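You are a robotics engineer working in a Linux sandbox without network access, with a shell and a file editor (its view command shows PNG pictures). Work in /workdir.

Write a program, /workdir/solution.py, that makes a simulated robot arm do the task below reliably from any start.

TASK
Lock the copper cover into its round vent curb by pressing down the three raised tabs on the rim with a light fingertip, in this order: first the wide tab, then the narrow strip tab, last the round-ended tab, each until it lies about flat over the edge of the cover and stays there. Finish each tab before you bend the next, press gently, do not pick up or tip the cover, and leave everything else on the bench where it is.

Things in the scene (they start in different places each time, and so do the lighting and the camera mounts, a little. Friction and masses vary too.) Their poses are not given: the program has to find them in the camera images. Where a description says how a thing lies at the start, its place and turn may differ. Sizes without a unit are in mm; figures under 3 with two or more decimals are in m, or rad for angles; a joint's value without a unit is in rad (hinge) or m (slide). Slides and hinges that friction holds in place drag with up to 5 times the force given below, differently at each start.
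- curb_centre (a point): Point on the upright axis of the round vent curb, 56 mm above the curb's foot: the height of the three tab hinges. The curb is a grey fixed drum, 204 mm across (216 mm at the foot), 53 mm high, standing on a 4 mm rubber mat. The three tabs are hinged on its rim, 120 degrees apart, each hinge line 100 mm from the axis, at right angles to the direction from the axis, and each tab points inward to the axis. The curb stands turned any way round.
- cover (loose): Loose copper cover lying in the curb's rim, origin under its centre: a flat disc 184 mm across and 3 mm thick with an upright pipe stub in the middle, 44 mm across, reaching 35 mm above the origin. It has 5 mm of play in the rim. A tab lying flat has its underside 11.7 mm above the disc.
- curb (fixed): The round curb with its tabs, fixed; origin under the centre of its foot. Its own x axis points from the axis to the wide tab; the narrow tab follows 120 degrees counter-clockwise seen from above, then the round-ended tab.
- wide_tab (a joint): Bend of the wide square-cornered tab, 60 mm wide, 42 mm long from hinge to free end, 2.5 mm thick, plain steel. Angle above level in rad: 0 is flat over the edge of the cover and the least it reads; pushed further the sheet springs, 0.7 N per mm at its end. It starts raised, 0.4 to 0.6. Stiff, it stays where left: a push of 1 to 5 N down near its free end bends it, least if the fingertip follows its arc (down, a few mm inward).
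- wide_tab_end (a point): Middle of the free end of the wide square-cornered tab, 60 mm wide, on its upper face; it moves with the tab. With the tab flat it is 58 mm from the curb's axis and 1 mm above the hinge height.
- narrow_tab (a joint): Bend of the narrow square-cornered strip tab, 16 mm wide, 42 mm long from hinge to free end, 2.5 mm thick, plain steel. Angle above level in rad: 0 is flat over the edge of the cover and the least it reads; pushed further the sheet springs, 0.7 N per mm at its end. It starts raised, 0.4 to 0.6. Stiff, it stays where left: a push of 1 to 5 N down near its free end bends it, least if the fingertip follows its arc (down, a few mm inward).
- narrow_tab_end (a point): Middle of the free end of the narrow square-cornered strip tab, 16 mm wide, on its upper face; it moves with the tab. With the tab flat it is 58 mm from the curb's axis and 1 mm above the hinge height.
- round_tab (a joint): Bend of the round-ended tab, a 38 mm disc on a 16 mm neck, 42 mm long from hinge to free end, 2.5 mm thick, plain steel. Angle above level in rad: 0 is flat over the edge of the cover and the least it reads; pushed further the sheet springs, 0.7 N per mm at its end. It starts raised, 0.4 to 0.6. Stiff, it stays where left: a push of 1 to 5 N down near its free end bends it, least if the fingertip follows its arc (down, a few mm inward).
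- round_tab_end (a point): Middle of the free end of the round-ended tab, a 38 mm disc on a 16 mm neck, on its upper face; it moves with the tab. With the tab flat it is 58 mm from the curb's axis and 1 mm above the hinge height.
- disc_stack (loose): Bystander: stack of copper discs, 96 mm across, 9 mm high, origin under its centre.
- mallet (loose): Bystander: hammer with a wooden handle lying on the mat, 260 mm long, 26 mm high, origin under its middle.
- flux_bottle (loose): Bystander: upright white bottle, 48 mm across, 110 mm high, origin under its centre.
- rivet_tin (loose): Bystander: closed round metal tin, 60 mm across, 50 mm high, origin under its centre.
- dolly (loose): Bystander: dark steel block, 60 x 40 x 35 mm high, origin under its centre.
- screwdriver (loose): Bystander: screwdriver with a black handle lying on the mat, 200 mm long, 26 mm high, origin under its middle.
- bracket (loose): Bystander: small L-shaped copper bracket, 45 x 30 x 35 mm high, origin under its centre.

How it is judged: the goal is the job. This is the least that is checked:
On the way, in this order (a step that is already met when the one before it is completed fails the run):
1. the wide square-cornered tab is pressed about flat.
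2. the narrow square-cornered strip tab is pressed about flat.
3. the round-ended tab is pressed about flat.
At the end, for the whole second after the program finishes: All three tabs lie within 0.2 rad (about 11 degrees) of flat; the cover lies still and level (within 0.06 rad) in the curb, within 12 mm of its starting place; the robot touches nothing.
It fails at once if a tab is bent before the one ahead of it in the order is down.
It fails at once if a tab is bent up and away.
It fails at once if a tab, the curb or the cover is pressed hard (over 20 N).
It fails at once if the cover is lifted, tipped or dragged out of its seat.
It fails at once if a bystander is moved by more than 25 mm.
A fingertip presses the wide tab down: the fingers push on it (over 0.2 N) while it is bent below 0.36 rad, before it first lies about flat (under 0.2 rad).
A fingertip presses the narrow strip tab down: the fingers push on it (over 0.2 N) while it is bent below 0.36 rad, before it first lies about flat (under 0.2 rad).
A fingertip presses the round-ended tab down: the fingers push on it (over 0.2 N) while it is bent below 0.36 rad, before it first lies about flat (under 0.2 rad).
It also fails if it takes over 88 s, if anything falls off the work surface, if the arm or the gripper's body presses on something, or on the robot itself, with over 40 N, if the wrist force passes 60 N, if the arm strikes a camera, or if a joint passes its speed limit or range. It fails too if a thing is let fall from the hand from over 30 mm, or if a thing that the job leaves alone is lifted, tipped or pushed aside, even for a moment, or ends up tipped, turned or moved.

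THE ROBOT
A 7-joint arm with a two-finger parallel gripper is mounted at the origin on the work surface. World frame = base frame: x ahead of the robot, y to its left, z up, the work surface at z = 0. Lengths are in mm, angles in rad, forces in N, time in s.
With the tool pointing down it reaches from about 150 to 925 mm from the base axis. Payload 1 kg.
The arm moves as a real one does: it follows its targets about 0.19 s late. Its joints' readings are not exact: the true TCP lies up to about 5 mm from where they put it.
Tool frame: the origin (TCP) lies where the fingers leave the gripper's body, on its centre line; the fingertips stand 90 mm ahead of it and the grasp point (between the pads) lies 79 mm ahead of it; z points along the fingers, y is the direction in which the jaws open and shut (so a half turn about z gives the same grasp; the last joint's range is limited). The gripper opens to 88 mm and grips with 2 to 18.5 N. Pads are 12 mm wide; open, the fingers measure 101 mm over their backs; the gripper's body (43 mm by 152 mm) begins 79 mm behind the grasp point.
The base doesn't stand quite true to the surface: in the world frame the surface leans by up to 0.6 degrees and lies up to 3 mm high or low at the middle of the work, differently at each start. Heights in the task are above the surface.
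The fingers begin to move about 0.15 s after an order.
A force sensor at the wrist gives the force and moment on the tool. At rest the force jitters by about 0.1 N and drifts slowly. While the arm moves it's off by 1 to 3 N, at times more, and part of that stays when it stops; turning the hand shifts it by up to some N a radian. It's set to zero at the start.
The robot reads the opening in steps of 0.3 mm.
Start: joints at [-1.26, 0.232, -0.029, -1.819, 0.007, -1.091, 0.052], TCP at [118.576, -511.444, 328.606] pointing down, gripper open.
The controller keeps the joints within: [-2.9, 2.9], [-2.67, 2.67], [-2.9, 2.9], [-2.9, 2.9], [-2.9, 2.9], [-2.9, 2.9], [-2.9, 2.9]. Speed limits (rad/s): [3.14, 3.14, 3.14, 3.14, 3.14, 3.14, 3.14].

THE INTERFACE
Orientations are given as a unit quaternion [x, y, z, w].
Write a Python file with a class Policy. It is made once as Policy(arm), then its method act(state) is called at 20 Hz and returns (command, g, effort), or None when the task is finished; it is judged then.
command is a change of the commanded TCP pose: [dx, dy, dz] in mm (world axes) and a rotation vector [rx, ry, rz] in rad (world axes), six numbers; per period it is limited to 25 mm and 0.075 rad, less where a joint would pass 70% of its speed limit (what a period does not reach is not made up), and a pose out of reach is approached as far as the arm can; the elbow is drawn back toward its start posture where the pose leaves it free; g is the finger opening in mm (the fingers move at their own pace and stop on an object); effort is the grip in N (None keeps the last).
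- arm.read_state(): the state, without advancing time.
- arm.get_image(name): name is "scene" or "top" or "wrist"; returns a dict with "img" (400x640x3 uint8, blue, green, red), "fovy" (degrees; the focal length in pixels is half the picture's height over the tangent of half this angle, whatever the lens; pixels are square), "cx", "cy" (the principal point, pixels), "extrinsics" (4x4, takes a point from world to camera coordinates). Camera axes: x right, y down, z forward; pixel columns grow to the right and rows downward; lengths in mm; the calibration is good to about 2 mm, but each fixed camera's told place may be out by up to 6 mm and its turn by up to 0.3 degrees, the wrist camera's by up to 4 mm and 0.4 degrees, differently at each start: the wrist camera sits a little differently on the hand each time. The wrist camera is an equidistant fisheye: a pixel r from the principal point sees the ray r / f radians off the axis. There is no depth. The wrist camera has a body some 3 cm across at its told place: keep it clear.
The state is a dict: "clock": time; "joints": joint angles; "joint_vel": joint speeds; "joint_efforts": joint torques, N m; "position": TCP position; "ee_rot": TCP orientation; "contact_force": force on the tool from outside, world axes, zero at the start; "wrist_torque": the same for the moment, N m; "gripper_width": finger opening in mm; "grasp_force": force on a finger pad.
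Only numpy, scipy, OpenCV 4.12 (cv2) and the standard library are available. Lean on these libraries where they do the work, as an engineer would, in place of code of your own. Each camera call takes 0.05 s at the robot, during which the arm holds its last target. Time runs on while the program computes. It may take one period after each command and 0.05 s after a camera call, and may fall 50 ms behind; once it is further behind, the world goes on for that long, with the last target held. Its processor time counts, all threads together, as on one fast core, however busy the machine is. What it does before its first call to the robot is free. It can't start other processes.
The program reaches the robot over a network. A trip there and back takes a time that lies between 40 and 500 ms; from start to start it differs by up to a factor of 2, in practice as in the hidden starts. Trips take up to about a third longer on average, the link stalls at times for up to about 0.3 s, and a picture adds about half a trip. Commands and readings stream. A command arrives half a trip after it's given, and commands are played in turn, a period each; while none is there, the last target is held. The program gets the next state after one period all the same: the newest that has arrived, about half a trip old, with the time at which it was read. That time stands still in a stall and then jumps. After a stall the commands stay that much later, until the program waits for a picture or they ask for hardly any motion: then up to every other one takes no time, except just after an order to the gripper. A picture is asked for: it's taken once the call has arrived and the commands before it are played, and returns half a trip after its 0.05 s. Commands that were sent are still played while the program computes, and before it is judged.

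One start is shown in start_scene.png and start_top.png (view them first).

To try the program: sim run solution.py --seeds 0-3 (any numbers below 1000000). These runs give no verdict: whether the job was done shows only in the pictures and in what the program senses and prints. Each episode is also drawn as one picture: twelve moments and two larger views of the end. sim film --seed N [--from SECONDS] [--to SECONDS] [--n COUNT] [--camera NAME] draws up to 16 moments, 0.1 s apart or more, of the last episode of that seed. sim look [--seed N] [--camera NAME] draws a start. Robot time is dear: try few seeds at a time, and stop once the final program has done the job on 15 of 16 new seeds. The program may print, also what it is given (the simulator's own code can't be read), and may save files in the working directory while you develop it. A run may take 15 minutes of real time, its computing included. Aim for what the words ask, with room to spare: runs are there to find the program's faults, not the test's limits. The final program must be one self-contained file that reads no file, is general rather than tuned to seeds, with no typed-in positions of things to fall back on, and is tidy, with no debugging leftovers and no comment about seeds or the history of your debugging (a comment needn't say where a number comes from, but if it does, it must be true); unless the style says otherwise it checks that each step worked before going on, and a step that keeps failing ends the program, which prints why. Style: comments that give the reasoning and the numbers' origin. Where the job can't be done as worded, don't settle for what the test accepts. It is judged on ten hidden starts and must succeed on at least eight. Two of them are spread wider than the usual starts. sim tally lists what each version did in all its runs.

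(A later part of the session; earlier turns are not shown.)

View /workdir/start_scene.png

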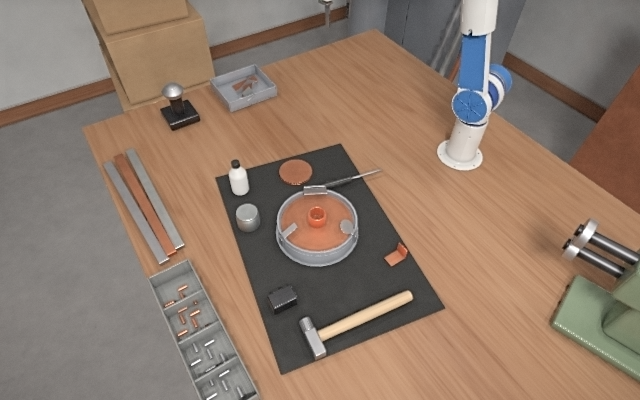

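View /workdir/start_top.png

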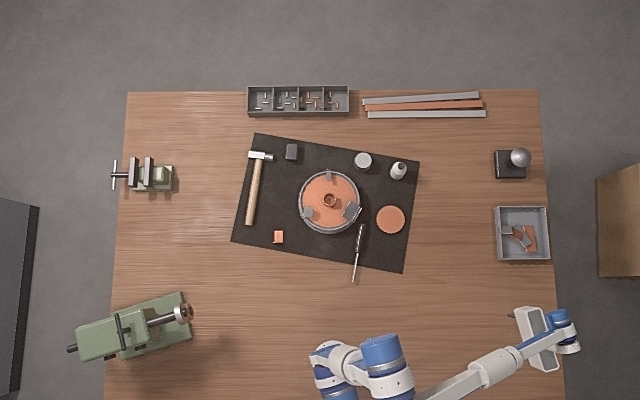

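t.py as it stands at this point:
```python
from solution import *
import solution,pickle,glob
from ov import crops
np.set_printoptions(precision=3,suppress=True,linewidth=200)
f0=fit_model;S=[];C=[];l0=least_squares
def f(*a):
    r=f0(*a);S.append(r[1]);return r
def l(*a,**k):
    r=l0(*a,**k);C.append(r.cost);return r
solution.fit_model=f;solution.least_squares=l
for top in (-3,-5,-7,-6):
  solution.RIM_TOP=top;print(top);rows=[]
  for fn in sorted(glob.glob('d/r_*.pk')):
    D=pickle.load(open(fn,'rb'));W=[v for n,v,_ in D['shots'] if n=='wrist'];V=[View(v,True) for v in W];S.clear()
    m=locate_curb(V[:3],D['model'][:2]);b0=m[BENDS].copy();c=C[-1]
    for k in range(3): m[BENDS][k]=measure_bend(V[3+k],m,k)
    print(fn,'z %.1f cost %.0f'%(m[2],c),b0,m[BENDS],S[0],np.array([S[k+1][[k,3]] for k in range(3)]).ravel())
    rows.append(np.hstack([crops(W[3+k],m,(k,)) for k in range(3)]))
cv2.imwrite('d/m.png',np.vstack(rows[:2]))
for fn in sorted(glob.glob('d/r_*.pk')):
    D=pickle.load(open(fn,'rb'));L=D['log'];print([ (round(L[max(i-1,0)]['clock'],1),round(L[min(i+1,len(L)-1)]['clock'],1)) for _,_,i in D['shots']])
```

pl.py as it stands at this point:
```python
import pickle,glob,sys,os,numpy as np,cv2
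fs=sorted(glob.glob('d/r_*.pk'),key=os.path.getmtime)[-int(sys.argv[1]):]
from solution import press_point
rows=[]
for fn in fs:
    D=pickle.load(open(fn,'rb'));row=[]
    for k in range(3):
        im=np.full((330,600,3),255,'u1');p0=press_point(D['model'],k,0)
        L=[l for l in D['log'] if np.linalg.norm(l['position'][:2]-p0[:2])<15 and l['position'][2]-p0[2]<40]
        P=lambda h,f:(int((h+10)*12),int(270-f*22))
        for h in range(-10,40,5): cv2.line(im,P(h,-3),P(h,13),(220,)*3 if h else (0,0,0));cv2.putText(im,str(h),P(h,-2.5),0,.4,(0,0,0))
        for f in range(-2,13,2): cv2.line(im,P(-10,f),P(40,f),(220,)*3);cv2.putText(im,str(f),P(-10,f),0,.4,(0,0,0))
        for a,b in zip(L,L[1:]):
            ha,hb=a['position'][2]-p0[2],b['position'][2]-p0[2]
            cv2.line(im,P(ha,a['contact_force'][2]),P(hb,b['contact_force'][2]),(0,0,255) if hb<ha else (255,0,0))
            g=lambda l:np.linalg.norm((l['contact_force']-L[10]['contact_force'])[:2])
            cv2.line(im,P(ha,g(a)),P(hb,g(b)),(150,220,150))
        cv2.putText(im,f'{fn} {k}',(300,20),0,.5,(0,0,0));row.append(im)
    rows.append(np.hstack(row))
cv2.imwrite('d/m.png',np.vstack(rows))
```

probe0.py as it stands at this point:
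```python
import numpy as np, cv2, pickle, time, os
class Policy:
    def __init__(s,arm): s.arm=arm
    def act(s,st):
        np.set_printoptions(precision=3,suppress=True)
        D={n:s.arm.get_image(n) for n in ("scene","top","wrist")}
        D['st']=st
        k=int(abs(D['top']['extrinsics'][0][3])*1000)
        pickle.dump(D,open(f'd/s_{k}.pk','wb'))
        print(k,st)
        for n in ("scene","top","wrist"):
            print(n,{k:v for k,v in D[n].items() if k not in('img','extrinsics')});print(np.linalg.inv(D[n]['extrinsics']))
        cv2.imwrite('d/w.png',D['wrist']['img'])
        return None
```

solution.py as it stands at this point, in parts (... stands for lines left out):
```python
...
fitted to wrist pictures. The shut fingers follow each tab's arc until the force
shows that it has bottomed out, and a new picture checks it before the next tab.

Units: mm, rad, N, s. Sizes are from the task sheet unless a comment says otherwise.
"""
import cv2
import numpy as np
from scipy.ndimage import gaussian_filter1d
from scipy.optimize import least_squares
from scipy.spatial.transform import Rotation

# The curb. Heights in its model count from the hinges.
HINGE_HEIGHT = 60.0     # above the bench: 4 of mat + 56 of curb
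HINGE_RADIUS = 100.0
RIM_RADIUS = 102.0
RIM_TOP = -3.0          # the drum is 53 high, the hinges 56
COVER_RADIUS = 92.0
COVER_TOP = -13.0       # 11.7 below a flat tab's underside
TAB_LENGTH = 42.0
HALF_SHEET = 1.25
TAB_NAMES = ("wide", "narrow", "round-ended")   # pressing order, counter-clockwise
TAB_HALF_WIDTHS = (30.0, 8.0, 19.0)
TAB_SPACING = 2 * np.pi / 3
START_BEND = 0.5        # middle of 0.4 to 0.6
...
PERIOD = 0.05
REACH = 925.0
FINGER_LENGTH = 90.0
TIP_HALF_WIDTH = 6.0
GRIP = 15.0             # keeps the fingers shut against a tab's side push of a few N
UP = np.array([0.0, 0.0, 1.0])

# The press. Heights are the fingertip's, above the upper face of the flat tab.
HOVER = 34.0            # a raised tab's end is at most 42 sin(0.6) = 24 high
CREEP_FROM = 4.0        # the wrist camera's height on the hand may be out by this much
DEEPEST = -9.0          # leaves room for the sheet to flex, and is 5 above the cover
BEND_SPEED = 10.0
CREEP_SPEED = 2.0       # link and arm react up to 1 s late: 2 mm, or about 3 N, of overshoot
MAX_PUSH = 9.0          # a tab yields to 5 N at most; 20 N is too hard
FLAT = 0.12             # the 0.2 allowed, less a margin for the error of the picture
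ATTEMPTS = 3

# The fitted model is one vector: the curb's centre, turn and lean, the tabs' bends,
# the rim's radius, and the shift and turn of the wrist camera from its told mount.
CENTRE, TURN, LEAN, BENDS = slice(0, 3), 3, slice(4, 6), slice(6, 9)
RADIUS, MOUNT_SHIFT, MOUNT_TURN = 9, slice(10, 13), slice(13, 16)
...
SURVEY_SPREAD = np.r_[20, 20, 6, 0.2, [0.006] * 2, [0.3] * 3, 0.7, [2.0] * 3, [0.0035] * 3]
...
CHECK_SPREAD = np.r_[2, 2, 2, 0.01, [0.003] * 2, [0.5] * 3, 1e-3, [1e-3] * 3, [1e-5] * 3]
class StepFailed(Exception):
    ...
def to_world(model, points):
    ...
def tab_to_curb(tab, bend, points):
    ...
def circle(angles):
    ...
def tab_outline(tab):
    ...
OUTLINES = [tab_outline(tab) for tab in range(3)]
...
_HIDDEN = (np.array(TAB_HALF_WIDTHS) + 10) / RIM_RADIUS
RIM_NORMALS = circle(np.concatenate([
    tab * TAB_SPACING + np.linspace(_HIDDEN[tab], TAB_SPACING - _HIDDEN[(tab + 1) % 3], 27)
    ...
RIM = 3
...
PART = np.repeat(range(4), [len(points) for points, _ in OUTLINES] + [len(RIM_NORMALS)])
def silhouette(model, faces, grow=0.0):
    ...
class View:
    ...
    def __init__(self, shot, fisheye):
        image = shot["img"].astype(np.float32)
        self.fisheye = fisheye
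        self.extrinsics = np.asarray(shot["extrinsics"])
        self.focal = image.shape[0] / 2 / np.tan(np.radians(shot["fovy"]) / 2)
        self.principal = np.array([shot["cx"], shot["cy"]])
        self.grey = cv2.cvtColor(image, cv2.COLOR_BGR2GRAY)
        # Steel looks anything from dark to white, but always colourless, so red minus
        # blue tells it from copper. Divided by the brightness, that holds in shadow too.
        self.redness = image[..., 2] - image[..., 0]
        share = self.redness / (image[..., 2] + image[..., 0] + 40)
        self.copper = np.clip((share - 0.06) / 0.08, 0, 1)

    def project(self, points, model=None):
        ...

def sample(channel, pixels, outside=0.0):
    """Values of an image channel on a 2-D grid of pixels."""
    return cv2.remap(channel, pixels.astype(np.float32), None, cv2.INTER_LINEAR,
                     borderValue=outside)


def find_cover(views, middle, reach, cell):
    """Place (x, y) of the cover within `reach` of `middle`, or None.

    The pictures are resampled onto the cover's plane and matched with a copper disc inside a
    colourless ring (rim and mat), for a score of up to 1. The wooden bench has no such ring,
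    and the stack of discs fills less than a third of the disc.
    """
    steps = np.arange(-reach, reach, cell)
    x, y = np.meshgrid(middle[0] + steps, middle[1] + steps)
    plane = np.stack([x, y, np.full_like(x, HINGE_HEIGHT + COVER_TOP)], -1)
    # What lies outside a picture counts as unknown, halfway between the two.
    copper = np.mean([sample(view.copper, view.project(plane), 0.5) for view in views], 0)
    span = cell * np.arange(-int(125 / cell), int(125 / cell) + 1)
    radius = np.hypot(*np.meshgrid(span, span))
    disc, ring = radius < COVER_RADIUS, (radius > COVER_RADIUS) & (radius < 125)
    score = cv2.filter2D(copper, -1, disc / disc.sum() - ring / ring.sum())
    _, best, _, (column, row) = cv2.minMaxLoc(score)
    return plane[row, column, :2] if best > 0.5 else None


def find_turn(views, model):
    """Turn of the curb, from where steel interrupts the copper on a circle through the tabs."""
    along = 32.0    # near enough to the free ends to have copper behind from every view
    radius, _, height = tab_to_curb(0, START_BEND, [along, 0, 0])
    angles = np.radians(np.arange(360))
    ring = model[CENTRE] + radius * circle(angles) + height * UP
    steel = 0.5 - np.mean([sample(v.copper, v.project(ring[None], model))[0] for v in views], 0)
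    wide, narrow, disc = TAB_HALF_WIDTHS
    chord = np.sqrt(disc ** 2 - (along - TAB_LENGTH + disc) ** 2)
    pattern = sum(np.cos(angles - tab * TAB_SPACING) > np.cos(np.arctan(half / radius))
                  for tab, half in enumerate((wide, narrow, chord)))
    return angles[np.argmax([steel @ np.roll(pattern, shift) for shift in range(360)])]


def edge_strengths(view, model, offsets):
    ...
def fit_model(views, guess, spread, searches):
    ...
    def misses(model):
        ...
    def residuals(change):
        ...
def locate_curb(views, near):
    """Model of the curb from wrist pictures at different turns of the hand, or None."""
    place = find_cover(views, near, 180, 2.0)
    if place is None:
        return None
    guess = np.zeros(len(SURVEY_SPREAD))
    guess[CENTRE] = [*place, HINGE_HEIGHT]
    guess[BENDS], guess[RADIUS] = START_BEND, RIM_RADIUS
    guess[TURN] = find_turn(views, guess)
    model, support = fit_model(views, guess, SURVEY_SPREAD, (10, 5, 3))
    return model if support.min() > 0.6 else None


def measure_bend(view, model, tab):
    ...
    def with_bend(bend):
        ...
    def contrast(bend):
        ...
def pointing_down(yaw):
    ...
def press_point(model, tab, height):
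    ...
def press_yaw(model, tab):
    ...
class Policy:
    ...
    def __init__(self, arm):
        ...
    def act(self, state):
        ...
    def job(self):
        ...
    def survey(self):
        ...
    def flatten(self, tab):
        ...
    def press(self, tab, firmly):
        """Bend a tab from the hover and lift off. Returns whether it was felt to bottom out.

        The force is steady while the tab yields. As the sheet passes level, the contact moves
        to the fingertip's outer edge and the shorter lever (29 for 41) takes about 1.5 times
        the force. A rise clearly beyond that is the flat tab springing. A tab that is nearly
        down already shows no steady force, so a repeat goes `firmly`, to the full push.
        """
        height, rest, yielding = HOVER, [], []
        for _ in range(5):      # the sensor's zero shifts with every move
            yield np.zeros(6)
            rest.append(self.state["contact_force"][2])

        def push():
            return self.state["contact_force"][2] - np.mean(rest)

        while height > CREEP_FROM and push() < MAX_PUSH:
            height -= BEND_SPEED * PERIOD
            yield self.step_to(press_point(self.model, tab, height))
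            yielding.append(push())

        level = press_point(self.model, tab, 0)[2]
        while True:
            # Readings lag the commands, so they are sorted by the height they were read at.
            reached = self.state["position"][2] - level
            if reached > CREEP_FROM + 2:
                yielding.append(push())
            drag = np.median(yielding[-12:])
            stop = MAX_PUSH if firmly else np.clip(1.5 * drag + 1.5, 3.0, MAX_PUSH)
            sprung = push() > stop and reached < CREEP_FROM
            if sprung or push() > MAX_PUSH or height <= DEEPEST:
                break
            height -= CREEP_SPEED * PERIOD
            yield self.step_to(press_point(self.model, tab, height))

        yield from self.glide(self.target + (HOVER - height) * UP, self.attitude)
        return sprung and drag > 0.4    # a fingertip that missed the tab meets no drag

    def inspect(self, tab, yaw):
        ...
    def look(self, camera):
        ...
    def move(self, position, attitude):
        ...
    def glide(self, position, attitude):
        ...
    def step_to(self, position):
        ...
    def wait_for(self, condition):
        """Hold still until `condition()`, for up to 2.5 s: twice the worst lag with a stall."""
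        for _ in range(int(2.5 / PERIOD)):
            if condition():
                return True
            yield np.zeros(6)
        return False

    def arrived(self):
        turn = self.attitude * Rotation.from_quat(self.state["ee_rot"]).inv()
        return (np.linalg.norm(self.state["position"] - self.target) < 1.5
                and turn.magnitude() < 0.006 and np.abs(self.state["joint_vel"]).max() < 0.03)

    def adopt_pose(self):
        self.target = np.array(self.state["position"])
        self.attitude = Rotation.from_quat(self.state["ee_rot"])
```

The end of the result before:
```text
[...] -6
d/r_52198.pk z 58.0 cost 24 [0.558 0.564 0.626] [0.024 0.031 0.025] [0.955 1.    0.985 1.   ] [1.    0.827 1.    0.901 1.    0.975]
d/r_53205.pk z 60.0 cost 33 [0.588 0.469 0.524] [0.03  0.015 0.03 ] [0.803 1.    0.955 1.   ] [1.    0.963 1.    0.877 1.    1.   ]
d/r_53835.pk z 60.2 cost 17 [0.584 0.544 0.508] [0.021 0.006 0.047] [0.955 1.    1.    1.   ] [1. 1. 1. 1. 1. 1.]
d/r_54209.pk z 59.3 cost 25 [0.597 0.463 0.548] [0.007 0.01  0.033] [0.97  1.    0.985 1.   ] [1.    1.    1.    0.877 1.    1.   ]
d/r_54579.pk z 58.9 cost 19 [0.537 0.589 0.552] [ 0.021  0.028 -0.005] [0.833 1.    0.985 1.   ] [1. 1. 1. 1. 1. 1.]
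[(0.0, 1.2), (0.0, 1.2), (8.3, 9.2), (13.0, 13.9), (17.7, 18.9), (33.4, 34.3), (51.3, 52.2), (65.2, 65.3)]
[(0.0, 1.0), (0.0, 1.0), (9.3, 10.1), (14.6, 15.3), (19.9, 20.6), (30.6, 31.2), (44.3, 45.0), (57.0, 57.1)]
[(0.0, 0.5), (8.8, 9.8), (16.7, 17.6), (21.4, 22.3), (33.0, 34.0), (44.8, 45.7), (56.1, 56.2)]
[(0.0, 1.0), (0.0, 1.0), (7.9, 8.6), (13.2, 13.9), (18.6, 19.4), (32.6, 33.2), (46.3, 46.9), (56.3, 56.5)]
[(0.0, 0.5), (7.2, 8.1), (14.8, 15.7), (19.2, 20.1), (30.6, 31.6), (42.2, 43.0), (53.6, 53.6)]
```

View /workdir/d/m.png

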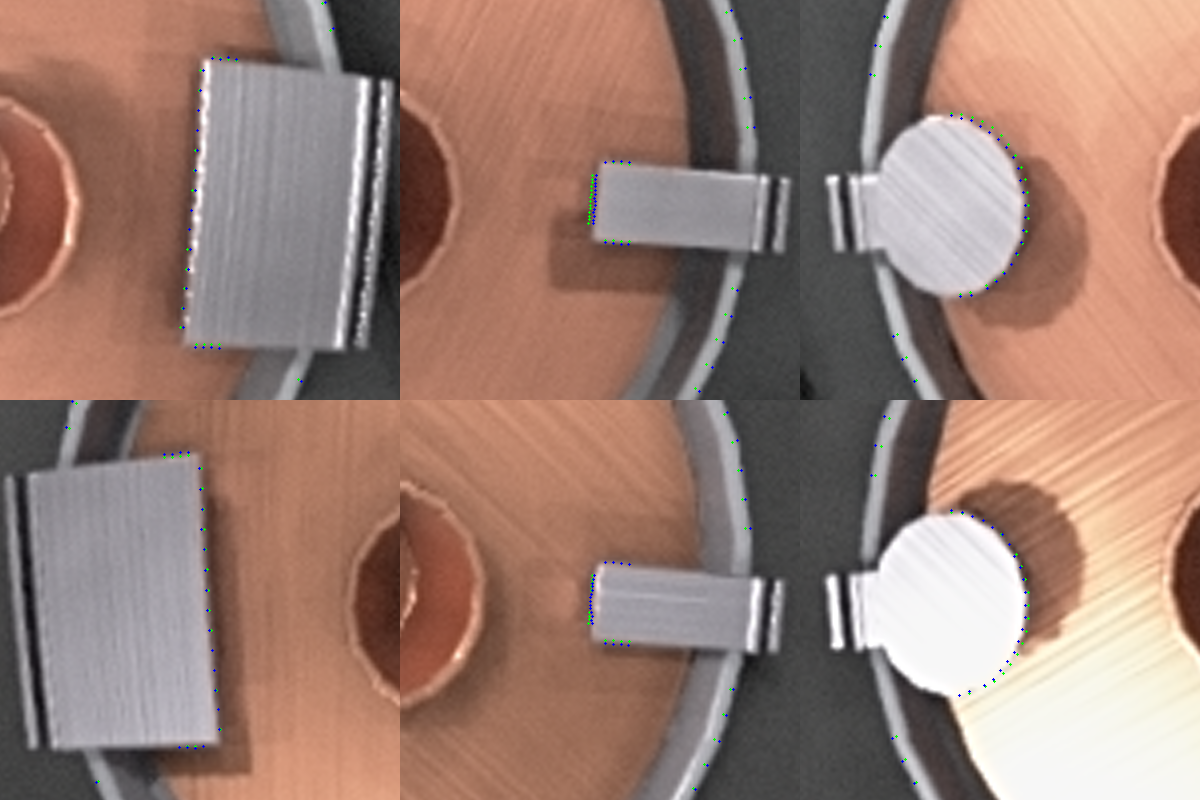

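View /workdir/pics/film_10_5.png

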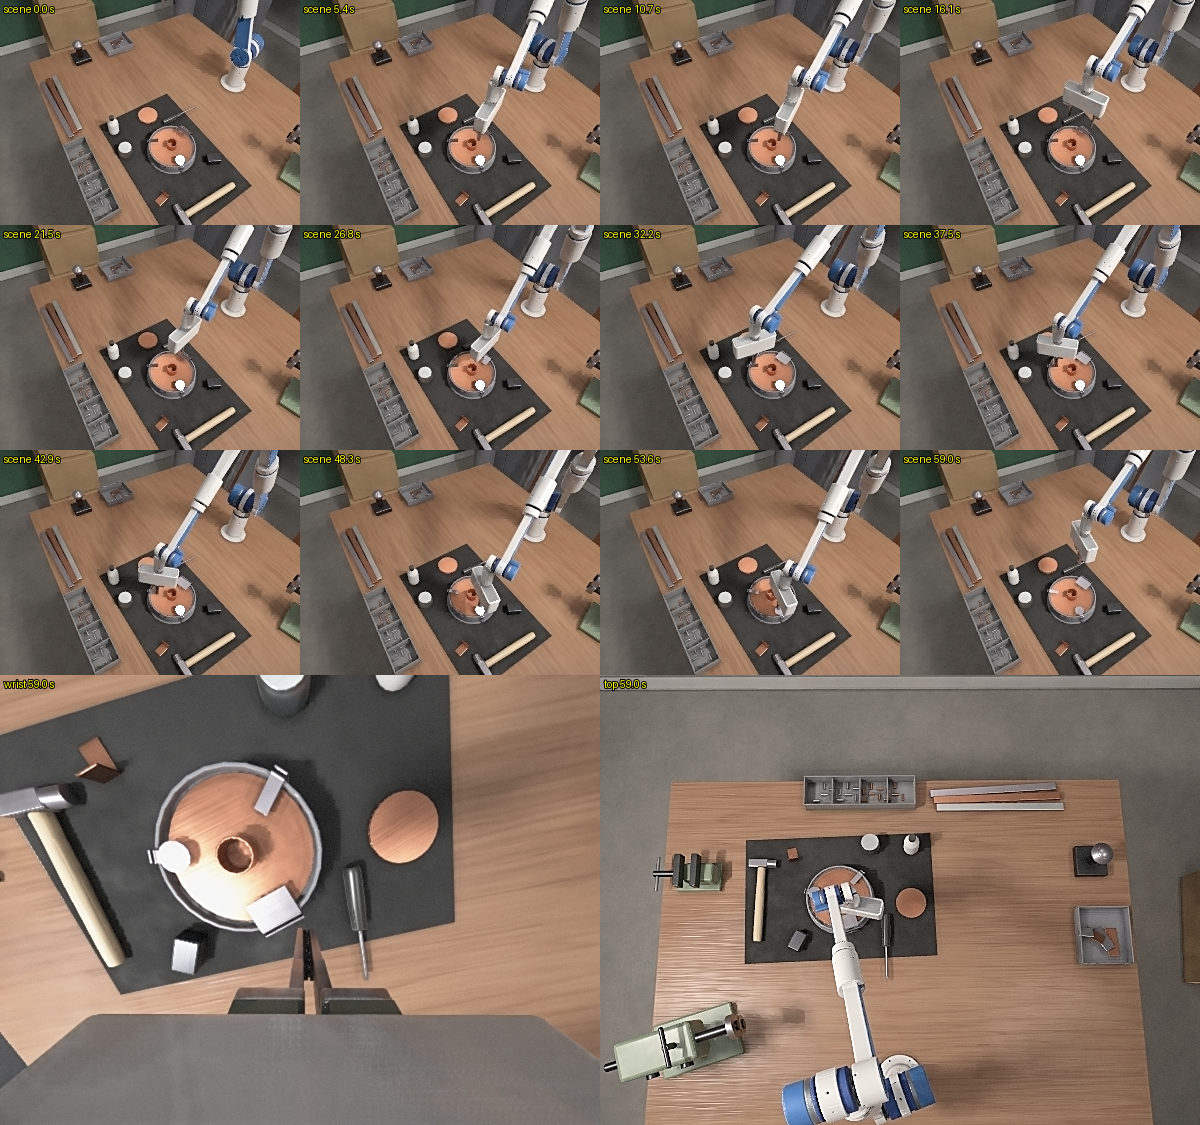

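```bash
cd /workdir; python3 - <<'E'
s=open('solution.py').read()
s=s.replace('''RIM_TOP = -3.0          # the drum is 53 high, the hinges 56
''','''RIM_TOP = -6.0          # its visible edge; calibrated so that tabs felt to be flat look flat
''')
s=s.replace('''def find_turn(views, model):
    """Turn of the curb, from where steel interrupts the copper on a circle through the tabs."""''','''def likely_turns(views, model):
    """Candidate turns of the curb: where steel breaks the copper on a circle through the tabs."""''')
s=s.replace('''    return angles[np.argmax([steel @ np.roll(pattern, shift) for shift in range(360)])]
''','''    score = np.array([steel @ np.roll(pattern, shift) for shift in range(360)])
    peaks = np.flatnonzero(score == maximum_filter1d(score, 31, mode="wrap"))
    return angles[peaks[np.argsort(-score[peaks])[:4]]]
''').replace("import gaussian_filter1d","import gaussian_filter1d, maximum_filter1d")
s=s.replace('''    score = np.array([steel @ np.roll(pattern, shift) for shift in range(360)])
''','''    score = gaussian_filter1d([steel @ np.roll(pattern, shift) for shift in range(360)],
                              2, mode="wrap")
''')
s=s.replace('''    guess[TURN] = find_turn(views, guess)
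    model, support = fit_model(views, guess, SURVEY_SPREAD, (10, 5, 3))
    return model if support.min() > 0.6 else None
''','''    # Glare can make copper as colourless as steel, so the outlines decide which tab is which.
    fits = []
    for turn in likely_turns(views, guess):
        guess[TURN] = turn
        fits.append(fit_model(views, guess, SURVEY_SPREAD, (10, 5, 3)))
    model, support = max(fits, key=lambda fit: fit[1].sum())
    # The rim and two clear tabs are enough to place the third.
    return model if min(support[:RIM].mean(), support[RIM]) > 0.6 else None
''')
s=s.replace("CREEP_FROM = 4.0        # the wrist camera's height on the hand may be out by this much","CREEP_FROM = 5.0        # the fitted height may be out by this much, 4 of it from the camera's mount")
s=s.replace("FLAT = 0.12             # the 0.2 allowed, less a margin for the error of the picture","FLAT = 0.1              # half the 0.2 allowed; the rest is margin for the picture's error")
open('solution.py','w').write(s)
E
cat > t.py <<'E'
from solution import *
import solution,pickle,glob,time
np.set_printoptions(precision=3,suppress=True,linewidth=200)
f0=fit_model;S=[]
def f(*a):
    r=f0(*a);S.append(r[1][:3].mean());return r
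solution.fit_model=f
for fn in sorted(glob.glob('d/r_*.pk')):
    D=pickle.load(open(fn,'rb'));W=[v for n,v,_ in D['shots'] if n=='wrist'];V=[View(v,True) for v in W];S.clear();t=time.process_time()
    m=locate_curb(V[:3],D['model'][:2]);print(fn,np.array(S),m[3]-D['model'][3],time.process_time()-t)
    print('   raised tabs in later views',m[BENDS],measure_bend(V[3],m,1),measure_bend(V[3],m,2),measure_bend(V[4],m,2))
D=pickle.load(open('d/r_53205.pk','rb'))
for l in D['log'][D['shots'][2][2]:D['shots'][3][2]:4]: print(round(l['clock'],2),l['position']-l['target'],Rotation.from_quat(l['ee_rot']).as_euler('xyz'),l['joint_vel'])
E
python3 t.py
```

```text
d/r_52198.pk [0.98  0.46  0.414 0.03 ] -0.00041599099703315545 0.5541389469999999
   raised tabs in later views [0.557 0.564 0.626] 0.5371665873755496 0.6243412558103656 0.5947866136981936
d/r_53205.pk [0.919 0.399 0.399] -0.00019820875388276704 0.41050294200000015
   raised tabs in later views [0.588 0.469 0.524] 0.4821391839376177 0.5025363374202476 0.39075009328624694
d/r_53835.pk [0.985 0.404 0.424 0.   ] -0.00038353658431056203 0.5183669200000001
   raised tabs in later views [0.584 0.544 0.508] 0.5364887894105077 0.5079205591744282 0.5082627518787091
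d/r_54209.pk [0.985 0.419 0.399] 0.00016496457955383903 0.383801692
   raised tabs in later views [0.597 0.463 0.549] 0.4771245474595799 0.5684661757657238 0.5076447062586044
d/r_54579.pk [0.939 0.439 0.399] 7.996306303414968e-05 0.4272287760000002
   raised tabs in later views [0.537 0.589 0.552] 0.5756280161512458 0.5559319846830919 0.5512724231923379
9.43 [0.019 0.007 0.008] [-3.141 -0.    -1.081] [ 0.025  0.003 -0.029  0.005  0.011 -0.001 -0.009]
10.24 [0.026 0.027 0.007] [-3.141 -0.    -1.081] [ 0.001  0.001 -0.002 -0.001 -0.001  0.002  0.002]
10.46 [ 0.027 -0.011  0.01 ] [-3.141  0.    -1.08 ] [ 0.001  0.    -0.002 -0.001  0.003  0.001 -0.036]
10.65 [ 0.277 -0.75  -0.024] [-3.141 -0.    -1.045] [-0.04  -0.     0.011 -0.012 -0.014  0.    -0.374]
10.84 [-0.864 -4.277 -0.495] [ 3.14  -0.    -0.933] [-0.109 -0.041  0.098 -0.057 -0.035  0.013 -0.797]
11.02 [-2.899 -9.304 -0.489] [ 3.141  0.    -0.764] [-0.156 -0.056  0.137 -0.078 -0.044  0.016 -1.111]
11.22 [ -5.978 -17.064  -0.473] [ 3.141  0.001 -0.507] [-0.179 -0.066  0.147 -0.09  -0.045  0.021 -1.327]
11.44 [ -9.333 -25.528  -0.431] [ 3.141  0.001 -0.229] [-0.153 -0.054  0.119 -0.078 -0.03   0.017 -1.234]
11.62 [ 4.958 10.119 -0.417] [ 3.141  0.001 -0.022] [-0.126 -0.05   0.09  -0.07  -0.022  0.016 -1.143]
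11.82 [ 2.618  4.26  -0.386] [3.142 0.001 0.172] [-0.067 -0.032  0.033 -0.044 -0.005  0.012 -0.808]
12.03 [ 1.137  1.491 -0.346] [-3.142  0.001  0.289] [ 0.002 -0.007 -0.006 -0.005  0.017  0.007 -0.299]
12.26 [ 0.552  0.014 -0.259] [-3.141  0.001  0.315] [ 0.054  0.    -0.071  0.     0.019  0.003 -0.055]
12.45 [-0.295 -0.26  -0.289] [3.142 0.001 0.318] [ 0.057  0.    -0.064 -0.     0.018  0.001 -0.025]
12.64 [-0.654 -0.269  0.174] [3.141 0.    0.319] [ 0.053  0.002 -0.062  0.015  0.018 -0.    -0.019]
12.85 [-0.229 -0.064  0.486] [ 3.142 -0.001  0.319] [ 0.047  0.011 -0.058  0.011  0.017 -0.001 -0.018]
13.01 [-0.107 -0.014  0.161] [ 3.142 -0.     0.319] [ 0.039  0.008 -0.048  0.008  0.016  0.    -0.017]
13.24 [-0.014 -0.014  0.028] [-3.142 -0.     0.319] [ 0.042  0.006 -0.05   0.008  0.016  0.002 -0.015]
13.44 [ 0.004 -0.001  0.007] [-3.142 -0.     0.319] [ 0.039  0.006 -0.047  0.008  0.013 -0.    -0.012]
13.65 [0.013 0.006 0.007] [-3.142 -0.     0.319] [ 0.036  0.003 -0.043  0.007  0.014  0.    -0.012]
13.86 [0.018 0.008 0.006] [-3.142 -0.     0.319] [ 0.032  0.005 -0.04   0.006  0.013  0.    -0.012]
14.05 [0.025 0.009 0.008] [-3.142 -0.     0.319] [ 0.033  0.005 -0.036  0.008  0.011  0.001 -0.009]
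14.26 [0.003 0.002 0.001] [-3.142 -0.     0.319] [ 0.03   0.005 -0.033  0.004  0.01  -0.    -0.008]
14.44 [0.009 0.005 0.001] [-3.142 -0.     0.319] [ 0.026  0.002 -0.033  0.005  0.012 -0.    -0.011]
14.6 [0.014 0.006 0.001] [-3.142 -0.     0.319] [ 0.026  0.003 -0.029  0.005  0.01  -0.    -0.009]
```

```bash
cd /workdir; python3 - <<'E'
s=open('solution.py').read()
s=s.replace('''    def arrived(self):
''','''    def arrived(self):
        """Whether the hand is at its target. The elbow may still be drifting back slowly."""
''').replace('.max() < 0.03)','.max() < 0.12)')
open('solution.py','w').write(s)
E
cat solution.py wrap.py > dbg.py; cp dbg.py fault.py; cat >> fault.py <<'E'
    def press(s,tab,firmly):
        global DEEPEST,CREEP_FROM
        DEEPEST,CREEP_FROM=(8.,8.) if tab==1 and not firmly else (-9.,5.)
        return (yield from super().press(tab,firmly))
E
sim run fault.py --seeds 6; sim run dbg.py --seeds 7-8; python3 pl.py 3
```

View /workdir/d/m.png

```text
seed 6: ran (65.48 s, 0.45 s of it while the program computed)
  peaks (forces smoothed over 0.04 s; joint_speed as a share of its limit): {'wrist_N': 10.22, 'joint_speed': 0.45}
  printed:
    wide tab: end stop felt, seen at 0.03 rad
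    narrow tab: end stop not felt, seen at 0.37 rad
    narrow tab: end stop not felt, seen at 0.02 rad
    round-ended tab: end stop felt, seen at 0.05 rad
    Done: all three tabs are down and the hand is clear.
    log 54684
seed 6 drawn, picture: /workdir/pics/film_11_6.png
1 run
seed 7: ran (60.18 s, 0.38 s of it while the program computed)
  peaks (forces smoothed over 0.04 s; joint_speed as a share of its limit): {'wrist_N': 8.12, 'joint_speed': 0.49}
  printed:
    wide tab: end stop felt, seen at -0.01 rad
    narrow tab: end stop felt, seen at 0.01 rad
    round-ended tab: end stop felt, seen at 0.02 rad
    Done: all three tabs are down and the hand is clear.
    log 53807
seed 8: ran (49.96 s, 0.33 s of it while the program computed)
  peaks (forces smoothed over 0.04 s; joint_speed as a share of its limit): {'wrist_N': 6.31, 'joint_speed': 0.43}
  printed:
    wide tab: end stop felt, seen at 0.00 rad
    narrow tab: end stop felt, seen at 0.01 rad
    round-ended tab: end stop felt, seen at 0.00 rad
    Done: all three tabs are down and the hand is clear.
    log 54047
seed 7 drawn, picture: /workdir/pics/film_13_7.png
seed 8 drawn, picture: /workdir/pics/film_13_8.png
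2 run
```

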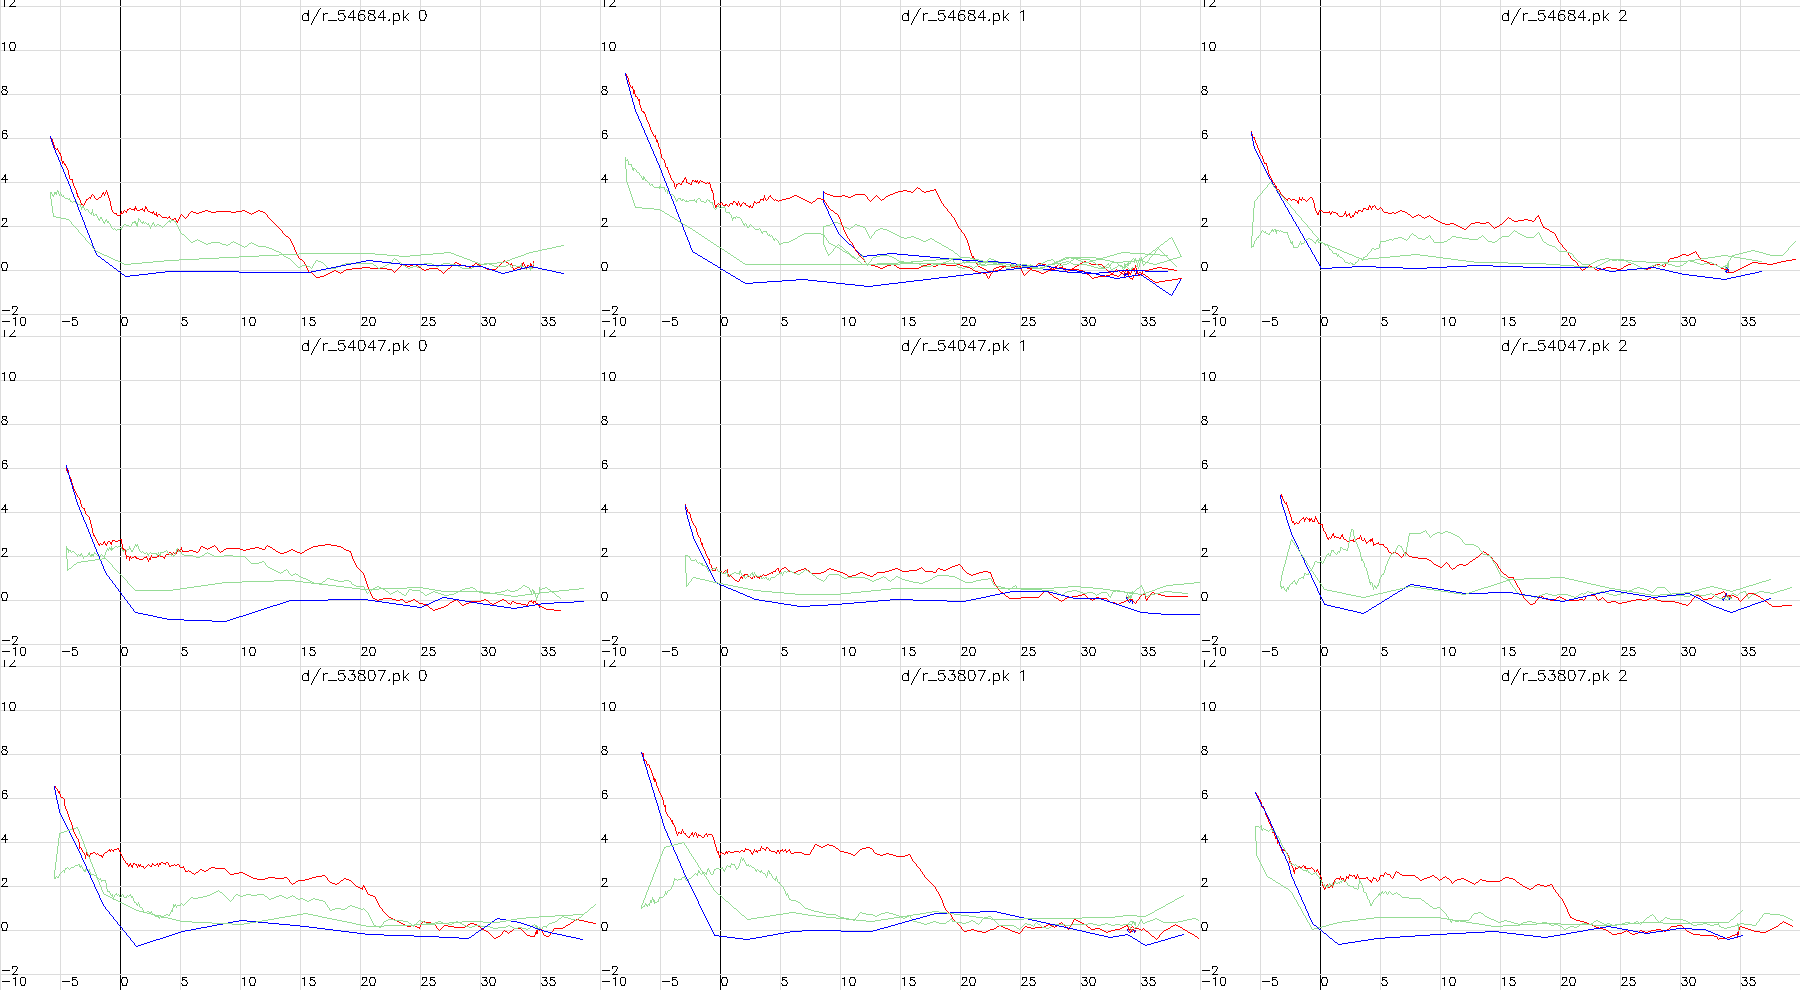

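```bash
cd /workdir; python3 - <<'E'
s=open('solution.py').read()
s=s.replace("DEEPEST = -9.0          # leaves room for the sheet to flex, and is 5 above the cover","DEEPEST = -11.0         # leaves room for the sheet to flex, and is 3 above the cover")
s=s.replace("COVER_TOP = -13.0","COVER_TOP = -13.0").replace("to the fingertip's outer edge and the shorter lever (29 for 41) takes about 1.5 times","to the fingertip's outer edge and the shorter lever (29, not 41) takes up to 1.5 times")
s=s.replace('''            sprung = push()''','''            # A hard push well above level is an obstacle, not the end stop.
            sprung = push()''')
open('solution.py','w').write(s)
E
sed -n 1,60p solution.py; sim run solution.py --seeds 100-105
```

```text
"""Lock the copper cover into its curb by pressing the three tabs flat.

The fixed cameras find the cover roughly. A model of the rim and the tabs is then
fitted to wrist pictures. The shut fingers follow each tab's arc until the force
shows that it has bottomed out, and a new picture checks it before the next tab.

Units: mm, rad, N, s. Sizes are from the task sheet unless a comment says otherwise.
"""
import cv2
import numpy as np
from scipy.ndimage import gaussian_filter1d, maximum_filter1d
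from scipy.optimize import least_squares
from scipy.spatial.transform import Rotation

# The curb. Heights in its model count from the hinges.
HINGE_HEIGHT = 60.0     # above the bench: 4 of mat + 56 of curb
HINGE_RADIUS = 100.0
RIM_RADIUS = 102.0
RIM_TOP = -6.0          # its visible edge; calibrated so that tabs felt to be flat look flat
COVER_RADIUS = 92.0
COVER_TOP = -13.0       # 11.7 below a flat tab's underside
TAB_LENGTH = 42.0
HALF_SHEET = 1.25
TAB_NAMES = ("wide", "narrow", "round-ended")   # pressing order, counter-clockwise
TAB_HALF_WIDTHS = (30.0, 8.0, 19.0)
TAB_SPACING = 2 * np.pi / 3
START_BEND = 0.5        # middle of 0.4 to 0.6

# The robot.
PERIOD = 0.05
REACH = 925.0
FINGER_LENGTH = 90.0
TIP_HALF_WIDTH = 6.0
GRIP = 15.0             # keeps the fingers shut against a tab's side push of a few N
UP = np.array([0.0, 0.0, 1.0])

# The press. Heights are the fingertip's, above the upper face of the flat tab.
HOVER = 34.0            # a raised tab's end is at most 42 sin(0.6) = 24 high
CREEP_FROM = 5.0        # the fitted height may be out by this much, 4 of it from the camera's mount
DEEPEST = -11.0         # leaves room for the sheet to flex, and is 3 above the cover
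BEND_SPEED = 10.0
CREEP_SPEED = 2.0       # link and arm react up to 1 s late: 2 mm, or about 3 N, of overshoot
MAX_PUSH = 9.0          # a tab yields to 5 N at most; 20 N is too hard
FLAT = 0.1              # half the 0.2 allowed; the rest is margin for the picture's error
ATTEMPTS = 3

# The fitted model is one vector: the curb's centre, turn and lean, the tabs' bends,
# the rim's radius, and the shift and turn of the wrist camera from its told mount.
CENTRE, TURN, LEAN, BENDS = slice(0, 3), 3, slice(4, 6), slice(6, 9)
RADIUS, MOUNT_SHIFT, MOUNT_TURN = 9, slice(10, 13), slice(13, 16)
# How far each entry may be from the first guess. Lean and mount get about half of
# their stated bounds. The rim is faceted, so its mean radius is left a little free.
SURVEY_SPREAD = np.r_[20, 20, 6, 0.2, [0.006] * 2, [0.3] * 3, 0.7, [2.0] * 3, [0.0035] * 3]
# A later, single picture keeps the calibration. The curb may seem to shift a
# little, because the joint readings' error changes with the posture.
CHECK_SPREAD = np.r_[2, 2, 2, 0.01, [0.003] * 2, [0.5] * 3, 1e-3, [1e-3] * 3, [1e-5] * 3]


class StepFailed(Exception):
    """A step could not be done; the message says why."""
seed 100: ran (52.23 s, 0.33 s of it while the program computed)
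  peaks (forces smoothed over 0.04 s; joint_speed as a share of its limit): {'wrist_N': 7.83, 'joint_speed': 0.48}
  printed:
    wide tab: end stop felt, seen at 0.03 rad
    narrow tab: end stop felt, seen at 0.02 rad
    round-ended tab: end stop felt, seen at 0.04 rad
    Done: all three tabs are down and the hand is clear.
seed 101: ran (56.84 s, 0.44 s of it while the program computed)
  peaks (forces smoothed over 0.04 s; joint_speed as a share of its limit): {'wrist_N': 8.96, 'joint_speed': 0.44}
  printed:
    wide tab: end stop felt, seen at 0.00 rad
    narrow tab: end stop felt, seen at 0.00 rad
    round-ended tab: end stop felt, seen at 0.01 rad
    Done: all three tabs are down and the hand is clear.
seed 102: ran (52.98 s, 0.36 s of it while the program computed)
  peaks (forces smoothed over 0.04 s; joint_speed as a share of its limit): {'wrist_N': 8.27, 'joint_speed': 0.44}
  printed:
    wide tab: end stop felt, seen at 0.01 rad
    narrow tab: end stop felt, seen at 0.00 rad
    round-ended tab: end stop felt, seen at 0.02 rad
    Done: all three tabs are down and the hand is clear.
seed 103: ran (57.93 s, 0.31 s of it while the program computed)
  peaks (forces smoothed over 0.04 s; joint_speed as a share of its limit): {'wrist_N': 8.89, 'joint_speed': 0.46}
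  printed:
    wide tab: end stop felt, seen at -0.00 rad
    narrow tab: end stop felt, seen at 0.00 rad
    round-ended tab: end stop felt, seen at 0.01 rad
    Done: all three tabs are down and the hand is clear.
seed 104: ran (51.25 s, 0.44 s of it while the program computed)
  peaks (forces smoothed over 0.04 s; joint_speed as a share of its limit): {'wrist_N': 8.5, 'joint_speed': 0.44}
  printed:
    wide tab: end stop felt, seen at 0.01 rad
    narrow tab: end stop felt, seen at 0.01 rad
    round-ended tab: end stop felt, seen at 0.03 rad
    Done: all three tabs are down and the hand is clear.
seed 105: ran (59.78 s, 0.32 s of it while the program computed)
  peaks (forces smoothed over 0.04 s; joint_speed as a share of its limit): {'wrist_N': 8.83, 'joint_speed': 0.44}
  printed:
    wide tab: end stop felt, seen at 0.03 rad
    narrow tab: end stop felt, seen at 0.02 rad
    round-ended tab: end stop felt, seen at 0.04 rad
    Done: all three tabs are down and the hand is clear.
seed 100 drawn, picture: /workdir/pics/film_19_100.png
seed 101 drawn, picture: /workdir/pics/film_19_101.png
seed 102 drawn, picture: /workdir/pics/film_19_102.png
seed 103 drawn, picture: /workdir/pics/film_19_103.png
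seed 104 drawn, picture: /workdir/pics/film_19_104.png
seed 105 drawn, picture: /workdir/pics/film_19_105.png
6 run
```

```bash
cd /workdir; sim run solution.py --seeds 106-110 | grep -v drawn
```

```text
seed 106: ran (50.41 s, 0.47 s of it while the program computed)
  peaks (forces smoothed over 0.04 s; joint_speed as a share of its limit): {'wrist_N': 8.73, 'joint_speed': 0.43}
  printed:
    wide tab: end stop felt, seen at 0.04 rad
    narrow tab: end stop felt, seen at 0.03 rad
    round-ended tab: end stop felt, seen at 0.04 rad
    Done: all three tabs are down and the hand is clear.
seed 107: ran (52.1 s, 0.37 s of it while the program computed)
  peaks (forces smoothed over 0.04 s; joint_speed as a share of its limit): {'wrist_N': 7.84, 'joint_speed': 0.44}
  printed:
    wide tab: end stop felt, seen at 0.01 rad
    narrow tab: end stop felt, seen at -0.01 rad
    round-ended tab: end stop felt, seen at 0.02 rad
    Done: all three tabs are down and the hand is clear.
seed 108: ran (46.96 s, 0.33 s of it while the program computed)
  peaks (forces smoothed over 0.04 s; joint_speed as a share of its limit): {'wrist_N': 6.11, 'joint_speed': 0.45}
  printed:
    wide tab: end stop felt, seen at 0.02 rad
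    narrow tab: end stop felt, seen at 0.02 rad
    round-ended tab: end stop felt, seen at 0.02 rad
    Done: all three tabs are down and the hand is clear.
seed 109: ran (5.67 s)
  peaks (forces smoothed over 0.04 s; joint_speed as a share of its limit): {'wrist_N': 0.01, 'joint_speed': 0.0}
  printed:
    Stopped: the fixed cameras don't show the cover
seed 110: ran (53.98 s, 0.34 s of it while the program computed)
  peaks (forces smoothed over 0.04 s; joint_speed as a share of its limit): {'wrist_N': 7.8, 'joint_speed': 0.45}
  printed:
    wide tab: end stop felt, seen at 0.03 rad
    narrow tab: end stop felt, seen at 0.04 rad
    round-ended tab: end stop felt, seen at 0.04 rad
    Done: all three tabs are down and the hand is clear.
5 run
```

```bash
cd /workdir; sim run probe0.py --seeds 109 | head -4 | cut -c1-80
cat > t.py <<'E'
from solution import *
import pickle,glob,os
D=pickle.load(open(max(glob.glob('d/s_*.pk'),key=os.path.getmtime),'rb'))
cv2.imwrite('d/m.png',np.vstack([np.hstack([D[n]['img'],cv2.cvtColor((View(D[n],False).copper*255).astype('u1'),8)]) for n in('top','scene')]))
E
python3 t.py
```

View /workdir/d/m.png

```text
seed 109: ran (3.57 s)
  peaks (forces smoothed over 0.04 s; joint_speed as a share of its limit): {'wr
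  printed:
    33944 {'clock': 0.0, 'joints': array([-1.26 ,  0.232, -0.029, -1.82 ,  0.008
```

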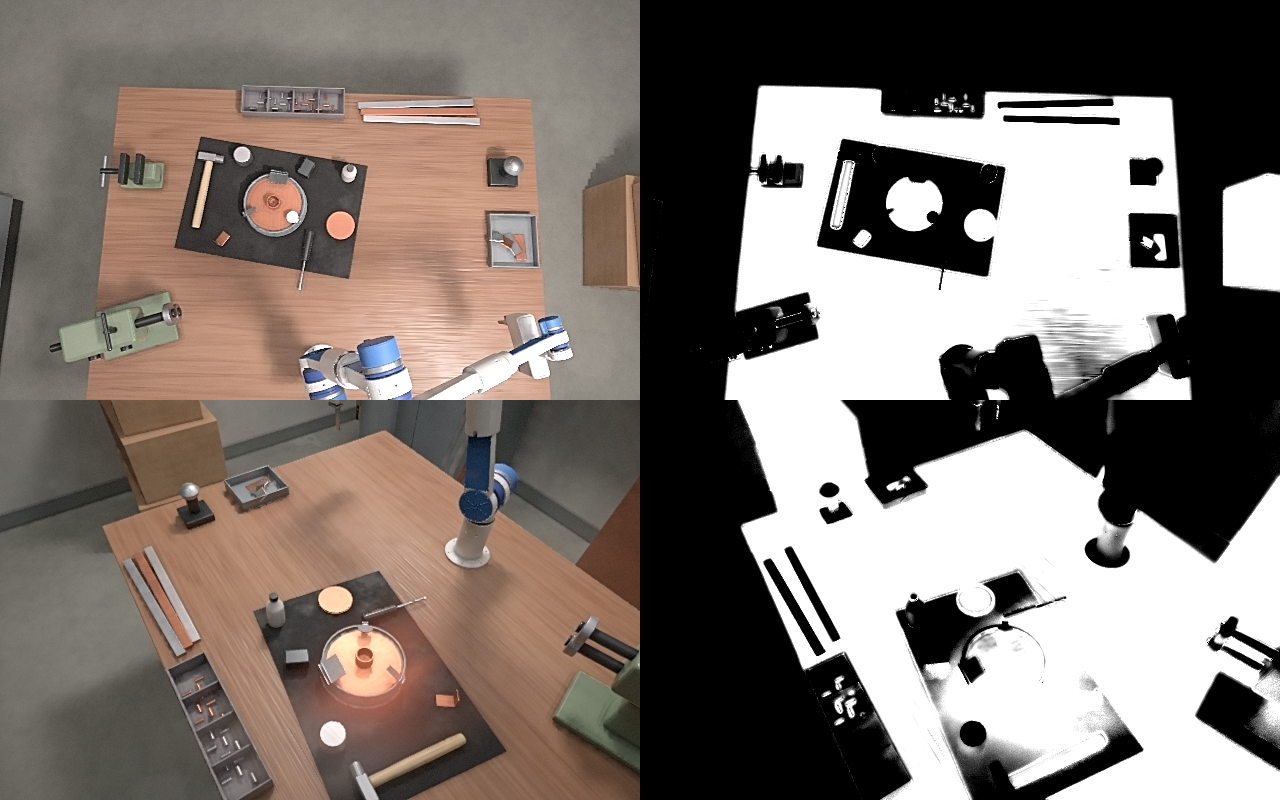

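```bash
cd /workdir; python3 - <<'E'
s=open('solution.py').read()
s=s.replace('''        share = self.redness / (image[..., 2] + image[..., 0] + 40)
        self.copper = np.clip((share - 0.06) / 0.08, 0, 1)
''','''        self.tint = self.redness / (image[..., 2] + image[..., 0] + 40)
        # The cover is red or, in glare, bright: either way this sets it off from the dark mat.
        self.glow = self.redness + image[..., 2]
''')
a=s.index('def find_cover');b=s.index('def likely_turns')
s=s[:a]+'''def find_cover(views, middle, reach, cell):
    """Place (x, y) of the cover within `reach` of `middle`, or None.

    Each picture is resampled onto the cover's plane and correlated with a bright disc of the
    cover's size on a dark ground. Normalised correlation doesn't depend on the lighting, and
    the best picture counts, since a reflection may flood another.
    """
    steps = np.arange(-reach, reach, cell)
    x, y = np.meshgrid(middle[0] + steps, middle[1] + steps)
    plane = np.stack([x, y, np.full_like(x, HINGE_HEIGHT + COVER_TOP)], -1)
    margin = int(115 / cell)    # the rim and a little of the mat
    span = cell * np.arange(-margin, margin + 1)
    disc = (np.hypot(*np.meshgrid(span, span)) < COVER_RADIUS).astype(np.float32)
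    scores = [cv2.matchTemplate(sample(view.glow, view.project(plane)), disc, cv2.TM_CCOEFF_NORMED)
              for view in views]
    _, best, _, (column, row) = cv2.minMaxLoc(np.max(scores, axis=0))
    return plane[row + margin, column + margin, :2] if best > 0.55 else None


'''+s[b:]
s=s.replace("steel = 0.5 - np.mean([sample(v.copper,","steel = -np.mean([sample(v.tint,")
open('solution.py','w').write(s)
E
cat > t.py <<'E'
from solution import *
import solution,pickle,glob
np.set_printoptions(precision=2,suppress=True,linewidth=200)
m0=cv2.minMaxLoc
def mm(s):
    r=m0(s);t=s.copy();cv2.circle(t,r[3],25,0,-1);print(' %.2f/%.2f'%(r[1],t.max()),end=' ');return r
cv2.minMaxLoc=mm
f0=fit_model
def f(*a):
    r=f0(*a);print('(%.2f %.2f)'%(r[1][:3].mean(),r[1][3]),end='');return r
solution.fit_model=f
for fn in sorted(glob.glob('d/[psr]_*.pk')):
    D=pickle.load(open(fn,'rb'))
    S={n:v for n,v,_ in D['shots']} if 'shots' in D else D
    for n in('top','scene'):
        if n in S: print(find_cover([View(S[n],False)],(0,0),REACH,5.),end='')
    print()
for i in range(9,13): print(find_cover([View(dict(S['top'],img=cv2.imread(f'pics/look_{i}.png')),False)],(0,0),REACH,5.))
def bloom(v,m,a):
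    c=View(v,True).project(m[:3]+60*circle(a));Y,X=np.mgrid[:400,:640];d=np.hypot(X-c[0],Y-c[1])
    lin=(v['img']/255.)**2.2+np.exp(-(d/90)**2/2)[...,None]*[.12,.2,.5]
    return dict(v,img=(np.clip(lin,0,1)**(1/2.2)*255).astype('u1'))
for fn in sorted(glob.glob('d/r_*.pk')):
    D=pickle.load(open(fn,'rb'));W=[v for n,v,_ in D['shots'] if n=='wrist'][:3]
    for WW in (W,[bloom(v,D['model'],D['model'][3]+.5) for v in W]):
        m=locate_curb([View(v,True) for v in WW],D['model'][:2]+15);print(None if m is None else (m-D['model'])[:4])
E
python3 t.py
```

```text
 0.85/0.54 [495. -75.] 0.83/0.74 [500. -65.]
 0.83/0.53 [550. -40.] 0.88/0.66 [540. -30.]
 0.86/0.53 [555. 175.] 0.87/0.63 [565. 170.]
 0.85/0.54 [495. -75.] 0.83/0.74 [500. -65.]
 0.84/0.54 [545. 180.] 0.89/0.54 [545. 175.]
 0.85/0.52 [480.  35.] 0.83/0.73 [480.  40.]
 0.86/0.53 [555. 175.]
 0.86/0.54 [620.  65.] 0.90/0.58 [625.  70.]
 0.85/0.54 [595.  -5.] 0.88/0.64 [595.   0.]
 0.83/0.53 [550. -40.]
 0.87/0.55 [515.  30.] 0.88/0.62 [520.  35.]
 0.87/0.52 [525. 160.] 0.78/0.58 [525. 180.]
 0.84/0.53 [ 520. -160.] 0.86/0.59 [ 515. -165.]
 0.87/0.54 [ 550. -120.]
 0.87/0.57 [ 515. -140.]
 0.88/0.53 [ 520. -100.]
 0.85/0.52 [570. 150.]
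 0.87/0.49 (0.98 1.00)(0.42 0.98)(0.44 0.94)(0.00 0.84)[-0.02  0.01  1.22 -0.  ]
 0.86/0.55 (0.95 1.00)(0.44 0.94)(0.39 0.98)(0.00 0.84)[-0.04  0.2   3.72  0.  ]
 0.86/0.50 (0.91 1.00)(0.41 0.93)(0.43 0.98)[ 0.01  0.01  2.13 -0.  ]
 0.82/0.63 (0.43 0.93)(0.92 1.00)(0.35 0.98)(0.10 0.83)[ 0.03  0.07  1.86 -0.  ]
 0.85/0.45 (0.97 1.00)(0.44 0.98)(0.40 0.94)[ 0.01  0.01 -0.12  0.  ]
 0.83/0.65 (0.95 1.00)(0.44 0.93)(0.39 0.98)[ 0.23  0.09  0.95 -0.  ]
 0.89/0.50 (0.98 1.00)(0.45 0.94)(0.42 0.98)(0.00 0.82)[-0.01 -0.02  1.41 -0.  ]
 0.85/0.58 (0.97 1.00)(0.42 0.94)(0.41 0.97)(0.04 0.84)[-0.17  0.04  2.22 -0.  ]
 0.86/0.45 (0.98 1.00)(0.42 0.94)(0.42 0.98)[-0.   -0.   -0.02  0.  ]
 0.85/0.56 (1.00 1.00)(0.48 0.94)(0.40 0.98)(0.10 0.84)[-0.17 -0.12  0.52 -0.  ]
 0.87/0.48 (0.98 1.00)(0.45 0.95)(0.47 0.93)[-0.    0.    1.18  0.  ]
 0.85/0.50 (0.98 1.00)(0.41 0.98)(0.39 0.94)(0.03 0.83)[-0.09  0.    0.46 -0.  ]
 0.87/0.50 (0.94 1.00)(0.39 0.94)(0.43 0.98)[ 0.01  0.    1.8  -0.  ]
 0.84/0.68 (0.97 1.00)(0.43 0.94)(0.41 0.98)[-0.03  0.15  1.14 -0.  ]
 0.88/0.49 (0.99 1.00)(0.45 0.99)(0.42 0.94)(0.00 0.84)[-0.   -0.   -0.09  0.  ]
 0.86/0.54 (0.99 1.00)(0.51 0.94)(0.42 0.99)(0.04 0.82)[-0.16 -0.06  0.52 -0.  ]
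```

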